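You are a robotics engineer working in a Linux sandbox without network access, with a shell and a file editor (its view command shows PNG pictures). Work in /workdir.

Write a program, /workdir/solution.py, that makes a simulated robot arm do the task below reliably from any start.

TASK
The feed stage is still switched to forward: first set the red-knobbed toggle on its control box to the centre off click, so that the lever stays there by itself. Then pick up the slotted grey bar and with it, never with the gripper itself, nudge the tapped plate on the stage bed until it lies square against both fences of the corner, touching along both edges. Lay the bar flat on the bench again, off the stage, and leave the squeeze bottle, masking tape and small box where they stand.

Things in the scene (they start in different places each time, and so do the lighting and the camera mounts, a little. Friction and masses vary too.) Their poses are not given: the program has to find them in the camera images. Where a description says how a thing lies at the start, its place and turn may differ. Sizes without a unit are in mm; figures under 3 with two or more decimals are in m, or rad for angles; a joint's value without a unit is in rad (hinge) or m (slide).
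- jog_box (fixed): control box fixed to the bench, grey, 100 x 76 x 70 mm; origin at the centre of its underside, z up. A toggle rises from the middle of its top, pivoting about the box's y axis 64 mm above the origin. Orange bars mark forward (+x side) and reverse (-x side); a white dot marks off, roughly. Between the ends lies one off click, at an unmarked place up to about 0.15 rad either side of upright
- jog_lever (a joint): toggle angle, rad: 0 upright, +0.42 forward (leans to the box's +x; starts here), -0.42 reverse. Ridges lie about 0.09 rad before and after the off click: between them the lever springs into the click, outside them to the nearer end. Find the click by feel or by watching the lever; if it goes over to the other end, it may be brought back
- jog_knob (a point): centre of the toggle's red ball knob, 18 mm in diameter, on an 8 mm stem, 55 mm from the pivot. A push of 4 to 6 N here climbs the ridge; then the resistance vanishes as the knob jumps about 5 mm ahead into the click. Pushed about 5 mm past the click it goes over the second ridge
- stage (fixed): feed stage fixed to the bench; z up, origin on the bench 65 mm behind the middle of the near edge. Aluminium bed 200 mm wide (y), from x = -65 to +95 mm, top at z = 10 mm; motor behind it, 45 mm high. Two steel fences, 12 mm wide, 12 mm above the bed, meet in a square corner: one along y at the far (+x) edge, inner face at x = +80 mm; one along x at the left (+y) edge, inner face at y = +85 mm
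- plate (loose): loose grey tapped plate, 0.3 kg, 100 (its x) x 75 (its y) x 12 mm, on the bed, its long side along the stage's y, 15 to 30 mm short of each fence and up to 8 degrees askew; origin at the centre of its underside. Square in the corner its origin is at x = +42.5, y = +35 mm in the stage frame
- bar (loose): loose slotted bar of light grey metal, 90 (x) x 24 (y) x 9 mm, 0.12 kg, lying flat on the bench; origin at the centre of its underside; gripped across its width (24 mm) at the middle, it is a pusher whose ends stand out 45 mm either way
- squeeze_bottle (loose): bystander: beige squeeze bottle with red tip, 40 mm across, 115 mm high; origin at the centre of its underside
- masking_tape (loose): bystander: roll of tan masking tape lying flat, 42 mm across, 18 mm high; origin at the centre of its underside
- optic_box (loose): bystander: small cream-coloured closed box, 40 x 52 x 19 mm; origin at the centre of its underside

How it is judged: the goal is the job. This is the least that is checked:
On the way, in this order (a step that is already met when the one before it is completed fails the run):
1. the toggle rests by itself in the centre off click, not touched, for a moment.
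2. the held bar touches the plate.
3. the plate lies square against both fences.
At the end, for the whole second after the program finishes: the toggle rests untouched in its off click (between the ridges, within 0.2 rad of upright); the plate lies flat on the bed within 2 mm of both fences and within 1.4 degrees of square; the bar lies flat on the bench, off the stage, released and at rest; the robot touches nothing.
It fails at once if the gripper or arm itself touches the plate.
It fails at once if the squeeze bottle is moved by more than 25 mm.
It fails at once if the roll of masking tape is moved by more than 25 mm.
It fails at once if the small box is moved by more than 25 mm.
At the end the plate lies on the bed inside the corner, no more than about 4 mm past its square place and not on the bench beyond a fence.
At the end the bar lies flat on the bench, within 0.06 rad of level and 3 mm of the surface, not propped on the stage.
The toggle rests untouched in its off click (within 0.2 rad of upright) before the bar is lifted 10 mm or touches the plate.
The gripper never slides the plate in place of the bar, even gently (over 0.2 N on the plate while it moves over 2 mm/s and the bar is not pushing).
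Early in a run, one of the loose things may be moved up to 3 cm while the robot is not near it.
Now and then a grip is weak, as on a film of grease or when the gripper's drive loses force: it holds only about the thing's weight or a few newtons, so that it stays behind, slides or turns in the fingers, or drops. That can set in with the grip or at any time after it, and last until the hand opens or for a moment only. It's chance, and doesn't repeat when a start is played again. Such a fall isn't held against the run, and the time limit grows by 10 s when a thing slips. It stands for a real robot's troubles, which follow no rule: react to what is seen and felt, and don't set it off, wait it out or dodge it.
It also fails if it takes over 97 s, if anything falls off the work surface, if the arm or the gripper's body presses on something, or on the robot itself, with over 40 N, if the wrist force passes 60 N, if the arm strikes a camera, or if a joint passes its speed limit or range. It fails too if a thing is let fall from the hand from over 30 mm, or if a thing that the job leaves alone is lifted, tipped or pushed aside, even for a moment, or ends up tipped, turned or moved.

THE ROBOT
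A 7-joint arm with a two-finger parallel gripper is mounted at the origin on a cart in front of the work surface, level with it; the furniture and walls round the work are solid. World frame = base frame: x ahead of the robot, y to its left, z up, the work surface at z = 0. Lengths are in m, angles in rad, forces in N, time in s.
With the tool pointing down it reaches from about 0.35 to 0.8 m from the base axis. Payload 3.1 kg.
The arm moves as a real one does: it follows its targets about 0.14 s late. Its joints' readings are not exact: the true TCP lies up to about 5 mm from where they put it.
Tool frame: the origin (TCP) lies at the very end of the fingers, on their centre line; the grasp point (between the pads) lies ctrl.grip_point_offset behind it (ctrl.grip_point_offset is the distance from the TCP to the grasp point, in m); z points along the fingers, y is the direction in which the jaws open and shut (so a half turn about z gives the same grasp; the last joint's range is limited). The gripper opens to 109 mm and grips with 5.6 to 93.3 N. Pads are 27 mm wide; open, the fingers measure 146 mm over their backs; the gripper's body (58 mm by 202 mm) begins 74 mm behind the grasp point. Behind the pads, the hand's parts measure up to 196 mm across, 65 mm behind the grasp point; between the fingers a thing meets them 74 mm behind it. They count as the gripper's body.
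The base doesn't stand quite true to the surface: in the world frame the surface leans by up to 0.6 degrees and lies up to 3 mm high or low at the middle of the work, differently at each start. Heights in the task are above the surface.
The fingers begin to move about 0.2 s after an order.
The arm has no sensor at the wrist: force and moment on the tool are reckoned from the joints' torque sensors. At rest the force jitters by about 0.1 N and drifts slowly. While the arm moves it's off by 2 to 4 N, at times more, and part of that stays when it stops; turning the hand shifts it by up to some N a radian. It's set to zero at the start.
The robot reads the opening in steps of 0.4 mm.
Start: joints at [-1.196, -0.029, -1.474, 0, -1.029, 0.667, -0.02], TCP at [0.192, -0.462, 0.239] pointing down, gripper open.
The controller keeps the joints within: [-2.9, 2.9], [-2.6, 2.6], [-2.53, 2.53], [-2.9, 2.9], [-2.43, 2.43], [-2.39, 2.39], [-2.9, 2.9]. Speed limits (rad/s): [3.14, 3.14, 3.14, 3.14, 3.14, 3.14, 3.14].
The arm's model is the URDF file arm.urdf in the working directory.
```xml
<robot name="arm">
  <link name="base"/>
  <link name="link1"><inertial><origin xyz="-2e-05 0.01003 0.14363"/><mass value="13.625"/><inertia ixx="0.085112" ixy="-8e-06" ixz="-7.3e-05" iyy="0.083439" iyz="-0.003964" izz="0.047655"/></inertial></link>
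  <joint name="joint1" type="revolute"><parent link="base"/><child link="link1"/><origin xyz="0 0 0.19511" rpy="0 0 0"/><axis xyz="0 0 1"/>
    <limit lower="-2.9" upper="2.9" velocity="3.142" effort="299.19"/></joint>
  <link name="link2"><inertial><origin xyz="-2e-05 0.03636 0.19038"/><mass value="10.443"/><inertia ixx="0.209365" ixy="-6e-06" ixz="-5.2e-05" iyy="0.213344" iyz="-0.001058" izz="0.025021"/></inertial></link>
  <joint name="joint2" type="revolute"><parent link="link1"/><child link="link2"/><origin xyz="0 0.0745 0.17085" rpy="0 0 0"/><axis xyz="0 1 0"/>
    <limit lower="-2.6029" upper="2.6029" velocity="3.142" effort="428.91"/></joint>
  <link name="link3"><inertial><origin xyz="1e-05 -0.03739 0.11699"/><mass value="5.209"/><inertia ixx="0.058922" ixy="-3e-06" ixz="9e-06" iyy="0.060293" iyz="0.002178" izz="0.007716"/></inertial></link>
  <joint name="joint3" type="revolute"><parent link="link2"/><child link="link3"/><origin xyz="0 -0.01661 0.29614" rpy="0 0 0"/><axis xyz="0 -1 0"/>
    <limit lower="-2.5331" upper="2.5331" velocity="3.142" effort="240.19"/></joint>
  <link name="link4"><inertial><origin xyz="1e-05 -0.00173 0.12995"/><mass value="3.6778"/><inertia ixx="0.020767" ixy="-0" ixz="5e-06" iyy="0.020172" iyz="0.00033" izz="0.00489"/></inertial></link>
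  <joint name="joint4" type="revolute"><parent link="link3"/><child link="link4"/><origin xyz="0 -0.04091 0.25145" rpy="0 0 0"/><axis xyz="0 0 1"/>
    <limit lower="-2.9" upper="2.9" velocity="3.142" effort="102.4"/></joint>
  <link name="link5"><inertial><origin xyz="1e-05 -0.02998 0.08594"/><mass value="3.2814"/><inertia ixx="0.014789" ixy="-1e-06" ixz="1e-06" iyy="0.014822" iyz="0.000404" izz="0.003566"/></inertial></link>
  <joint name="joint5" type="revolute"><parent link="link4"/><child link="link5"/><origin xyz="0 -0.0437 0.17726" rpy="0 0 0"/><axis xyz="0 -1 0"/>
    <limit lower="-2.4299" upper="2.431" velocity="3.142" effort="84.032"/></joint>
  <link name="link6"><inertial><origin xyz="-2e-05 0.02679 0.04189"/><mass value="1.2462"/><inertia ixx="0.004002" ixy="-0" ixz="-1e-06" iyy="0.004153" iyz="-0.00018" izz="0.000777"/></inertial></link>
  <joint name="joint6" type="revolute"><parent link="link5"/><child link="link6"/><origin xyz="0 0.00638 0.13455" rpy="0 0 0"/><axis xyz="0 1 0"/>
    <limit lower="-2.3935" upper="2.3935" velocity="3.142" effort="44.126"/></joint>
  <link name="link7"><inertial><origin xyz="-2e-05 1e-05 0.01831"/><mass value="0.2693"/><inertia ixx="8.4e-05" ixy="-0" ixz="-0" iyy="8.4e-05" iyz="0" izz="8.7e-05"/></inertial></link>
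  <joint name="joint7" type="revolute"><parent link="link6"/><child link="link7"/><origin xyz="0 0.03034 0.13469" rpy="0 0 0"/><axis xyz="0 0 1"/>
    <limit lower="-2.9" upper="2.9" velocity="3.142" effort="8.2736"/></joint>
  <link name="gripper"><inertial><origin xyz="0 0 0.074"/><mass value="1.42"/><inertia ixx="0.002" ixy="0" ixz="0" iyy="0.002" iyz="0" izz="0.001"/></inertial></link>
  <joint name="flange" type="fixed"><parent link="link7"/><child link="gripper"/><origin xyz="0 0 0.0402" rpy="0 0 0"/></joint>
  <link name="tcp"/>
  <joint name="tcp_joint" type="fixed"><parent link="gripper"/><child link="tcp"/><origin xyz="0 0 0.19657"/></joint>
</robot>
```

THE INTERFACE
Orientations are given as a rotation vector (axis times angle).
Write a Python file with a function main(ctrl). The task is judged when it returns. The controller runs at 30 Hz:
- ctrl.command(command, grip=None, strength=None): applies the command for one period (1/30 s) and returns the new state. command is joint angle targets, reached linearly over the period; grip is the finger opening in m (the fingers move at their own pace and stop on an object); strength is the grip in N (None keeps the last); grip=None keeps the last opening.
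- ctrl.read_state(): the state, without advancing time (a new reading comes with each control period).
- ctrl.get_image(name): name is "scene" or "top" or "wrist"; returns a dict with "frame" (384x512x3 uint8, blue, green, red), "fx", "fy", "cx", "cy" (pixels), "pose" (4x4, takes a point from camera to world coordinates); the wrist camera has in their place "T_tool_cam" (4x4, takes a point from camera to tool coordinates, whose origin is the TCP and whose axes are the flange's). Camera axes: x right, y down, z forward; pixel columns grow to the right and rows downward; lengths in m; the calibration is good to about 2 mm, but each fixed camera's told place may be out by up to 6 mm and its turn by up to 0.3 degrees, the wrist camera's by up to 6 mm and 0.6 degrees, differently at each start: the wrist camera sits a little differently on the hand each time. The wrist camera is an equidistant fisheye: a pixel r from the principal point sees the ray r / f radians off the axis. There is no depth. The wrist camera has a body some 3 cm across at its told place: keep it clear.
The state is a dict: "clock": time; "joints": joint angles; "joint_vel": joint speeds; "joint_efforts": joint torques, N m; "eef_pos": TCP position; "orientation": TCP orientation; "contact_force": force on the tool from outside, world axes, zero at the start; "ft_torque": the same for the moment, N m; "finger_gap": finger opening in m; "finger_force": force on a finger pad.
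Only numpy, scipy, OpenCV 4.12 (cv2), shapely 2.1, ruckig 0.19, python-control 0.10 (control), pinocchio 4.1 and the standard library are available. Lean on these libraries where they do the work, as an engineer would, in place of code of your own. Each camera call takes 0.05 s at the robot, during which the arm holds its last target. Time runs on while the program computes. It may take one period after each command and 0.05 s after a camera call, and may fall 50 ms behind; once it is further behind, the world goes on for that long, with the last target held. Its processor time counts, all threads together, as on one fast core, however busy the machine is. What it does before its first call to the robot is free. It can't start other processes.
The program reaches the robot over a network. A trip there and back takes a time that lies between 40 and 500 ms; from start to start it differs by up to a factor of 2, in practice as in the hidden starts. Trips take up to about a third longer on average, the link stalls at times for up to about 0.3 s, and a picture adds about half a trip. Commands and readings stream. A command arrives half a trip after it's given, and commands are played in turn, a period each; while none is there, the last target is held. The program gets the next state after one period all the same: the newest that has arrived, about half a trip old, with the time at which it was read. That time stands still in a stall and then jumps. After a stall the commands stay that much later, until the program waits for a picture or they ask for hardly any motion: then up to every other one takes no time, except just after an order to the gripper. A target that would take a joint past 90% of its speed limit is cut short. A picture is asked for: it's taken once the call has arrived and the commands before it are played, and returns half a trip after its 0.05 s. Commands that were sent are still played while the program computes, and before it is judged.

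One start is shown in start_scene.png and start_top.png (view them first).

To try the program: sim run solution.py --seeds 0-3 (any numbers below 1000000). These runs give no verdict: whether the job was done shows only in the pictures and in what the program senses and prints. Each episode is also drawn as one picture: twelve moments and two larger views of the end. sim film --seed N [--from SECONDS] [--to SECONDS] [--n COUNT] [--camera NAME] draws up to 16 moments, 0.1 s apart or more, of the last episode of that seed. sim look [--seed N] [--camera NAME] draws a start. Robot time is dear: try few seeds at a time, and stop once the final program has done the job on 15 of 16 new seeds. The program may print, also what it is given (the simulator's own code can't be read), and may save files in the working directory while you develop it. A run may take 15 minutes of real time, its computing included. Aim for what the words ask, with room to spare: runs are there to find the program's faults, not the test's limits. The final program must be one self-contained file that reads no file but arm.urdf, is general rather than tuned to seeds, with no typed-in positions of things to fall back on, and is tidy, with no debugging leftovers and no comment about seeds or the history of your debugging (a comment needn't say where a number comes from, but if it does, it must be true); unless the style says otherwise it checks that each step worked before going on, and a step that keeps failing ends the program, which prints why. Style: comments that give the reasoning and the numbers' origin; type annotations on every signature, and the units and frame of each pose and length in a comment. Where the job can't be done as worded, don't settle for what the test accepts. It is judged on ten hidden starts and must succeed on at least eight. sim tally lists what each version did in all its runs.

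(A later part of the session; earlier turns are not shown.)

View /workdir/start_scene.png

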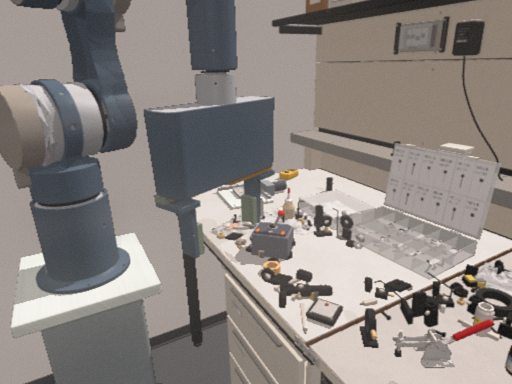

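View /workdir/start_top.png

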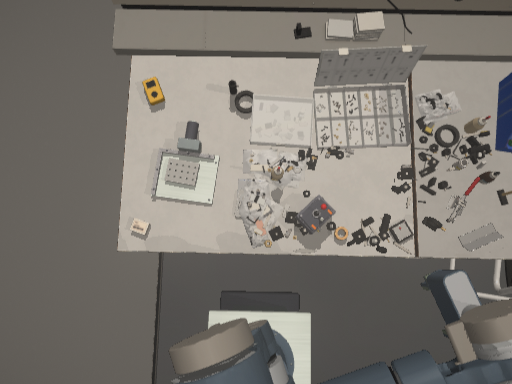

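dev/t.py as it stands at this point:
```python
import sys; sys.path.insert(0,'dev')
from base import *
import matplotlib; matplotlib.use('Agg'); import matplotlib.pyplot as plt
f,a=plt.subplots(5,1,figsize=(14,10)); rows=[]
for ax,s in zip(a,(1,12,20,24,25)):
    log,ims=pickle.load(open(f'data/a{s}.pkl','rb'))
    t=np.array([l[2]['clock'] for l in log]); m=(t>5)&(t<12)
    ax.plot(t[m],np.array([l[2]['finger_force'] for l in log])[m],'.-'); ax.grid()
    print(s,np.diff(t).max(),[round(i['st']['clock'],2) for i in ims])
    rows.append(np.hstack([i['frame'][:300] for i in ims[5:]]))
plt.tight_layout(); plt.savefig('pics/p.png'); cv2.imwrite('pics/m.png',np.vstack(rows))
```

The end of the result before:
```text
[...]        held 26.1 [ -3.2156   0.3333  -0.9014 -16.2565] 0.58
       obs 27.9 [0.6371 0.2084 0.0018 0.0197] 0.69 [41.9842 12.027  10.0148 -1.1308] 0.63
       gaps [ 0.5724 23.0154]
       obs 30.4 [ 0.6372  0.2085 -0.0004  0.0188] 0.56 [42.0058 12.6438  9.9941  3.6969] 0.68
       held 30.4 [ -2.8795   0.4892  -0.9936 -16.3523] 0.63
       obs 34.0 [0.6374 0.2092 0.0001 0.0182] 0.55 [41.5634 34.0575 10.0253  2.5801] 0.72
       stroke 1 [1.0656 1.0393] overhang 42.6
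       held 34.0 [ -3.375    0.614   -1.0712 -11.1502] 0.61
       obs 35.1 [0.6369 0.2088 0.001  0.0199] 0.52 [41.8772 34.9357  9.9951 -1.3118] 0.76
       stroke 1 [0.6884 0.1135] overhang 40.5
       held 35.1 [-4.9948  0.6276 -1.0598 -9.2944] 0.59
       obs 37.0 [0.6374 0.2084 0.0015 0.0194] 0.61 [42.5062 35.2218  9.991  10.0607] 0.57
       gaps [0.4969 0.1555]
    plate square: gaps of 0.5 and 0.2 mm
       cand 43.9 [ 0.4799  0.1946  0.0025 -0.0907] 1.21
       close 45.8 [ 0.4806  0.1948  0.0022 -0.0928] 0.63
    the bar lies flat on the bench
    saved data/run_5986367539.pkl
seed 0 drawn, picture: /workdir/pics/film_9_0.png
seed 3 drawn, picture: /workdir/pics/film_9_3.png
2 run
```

View /workdir/pics/film_9_3.png

```bash
cd /workdir; cat > dev/show.py <<'E'
import sys,pickle,cv2,numpy as np
import matplotlib; matplotlib.use('Agg'); import matplotlib.pyplot as plt
log,ims=pickle.load(open(f'data/{sys.argv[1]}.pkl','rb')); a0=int(sys.argv[2]); 
fr=[cv2.putText(i['frame'][:300].copy(),'%d t=%.1f'%(k,i['st']['clock']),(10,290),0,.7,(0,255,255),2) for k,i in enumerate(ims)][a0:a0+16]
fr+=[fr[0]*0]*(-len(fr)%4)
cv2.imwrite('pics/m.png',np.vstack([np.hstack(fr[i:i+4]) for i in range(0,len(fr),4)]))
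t=np.array([l[2]['clock'] for l in log]); F=np.array([l[2]['contact_force'] for l in log]); P=np.array([l[2]['eef_pos'] for l in log])
f,a=plt.subplots(3,1,figsize=(18,11),sharex=True); a[0].plot(t,F); a[1].plot(t,P); a[2].plot(t,[l[2]['finger_gap']*1e3 for l in log],t,[l[2]['finger_force'] for l in log]); a[2].set_ylim(0,60)
for x in a: x.grid(); x.locator_params(nbins=25,axis='x')
plt.tight_layout(); plt.savefig('pics/p.png')
E
python dev/show.py b3 4
```

View /workdir/pics/m.png

View /workdir/pics/p.png

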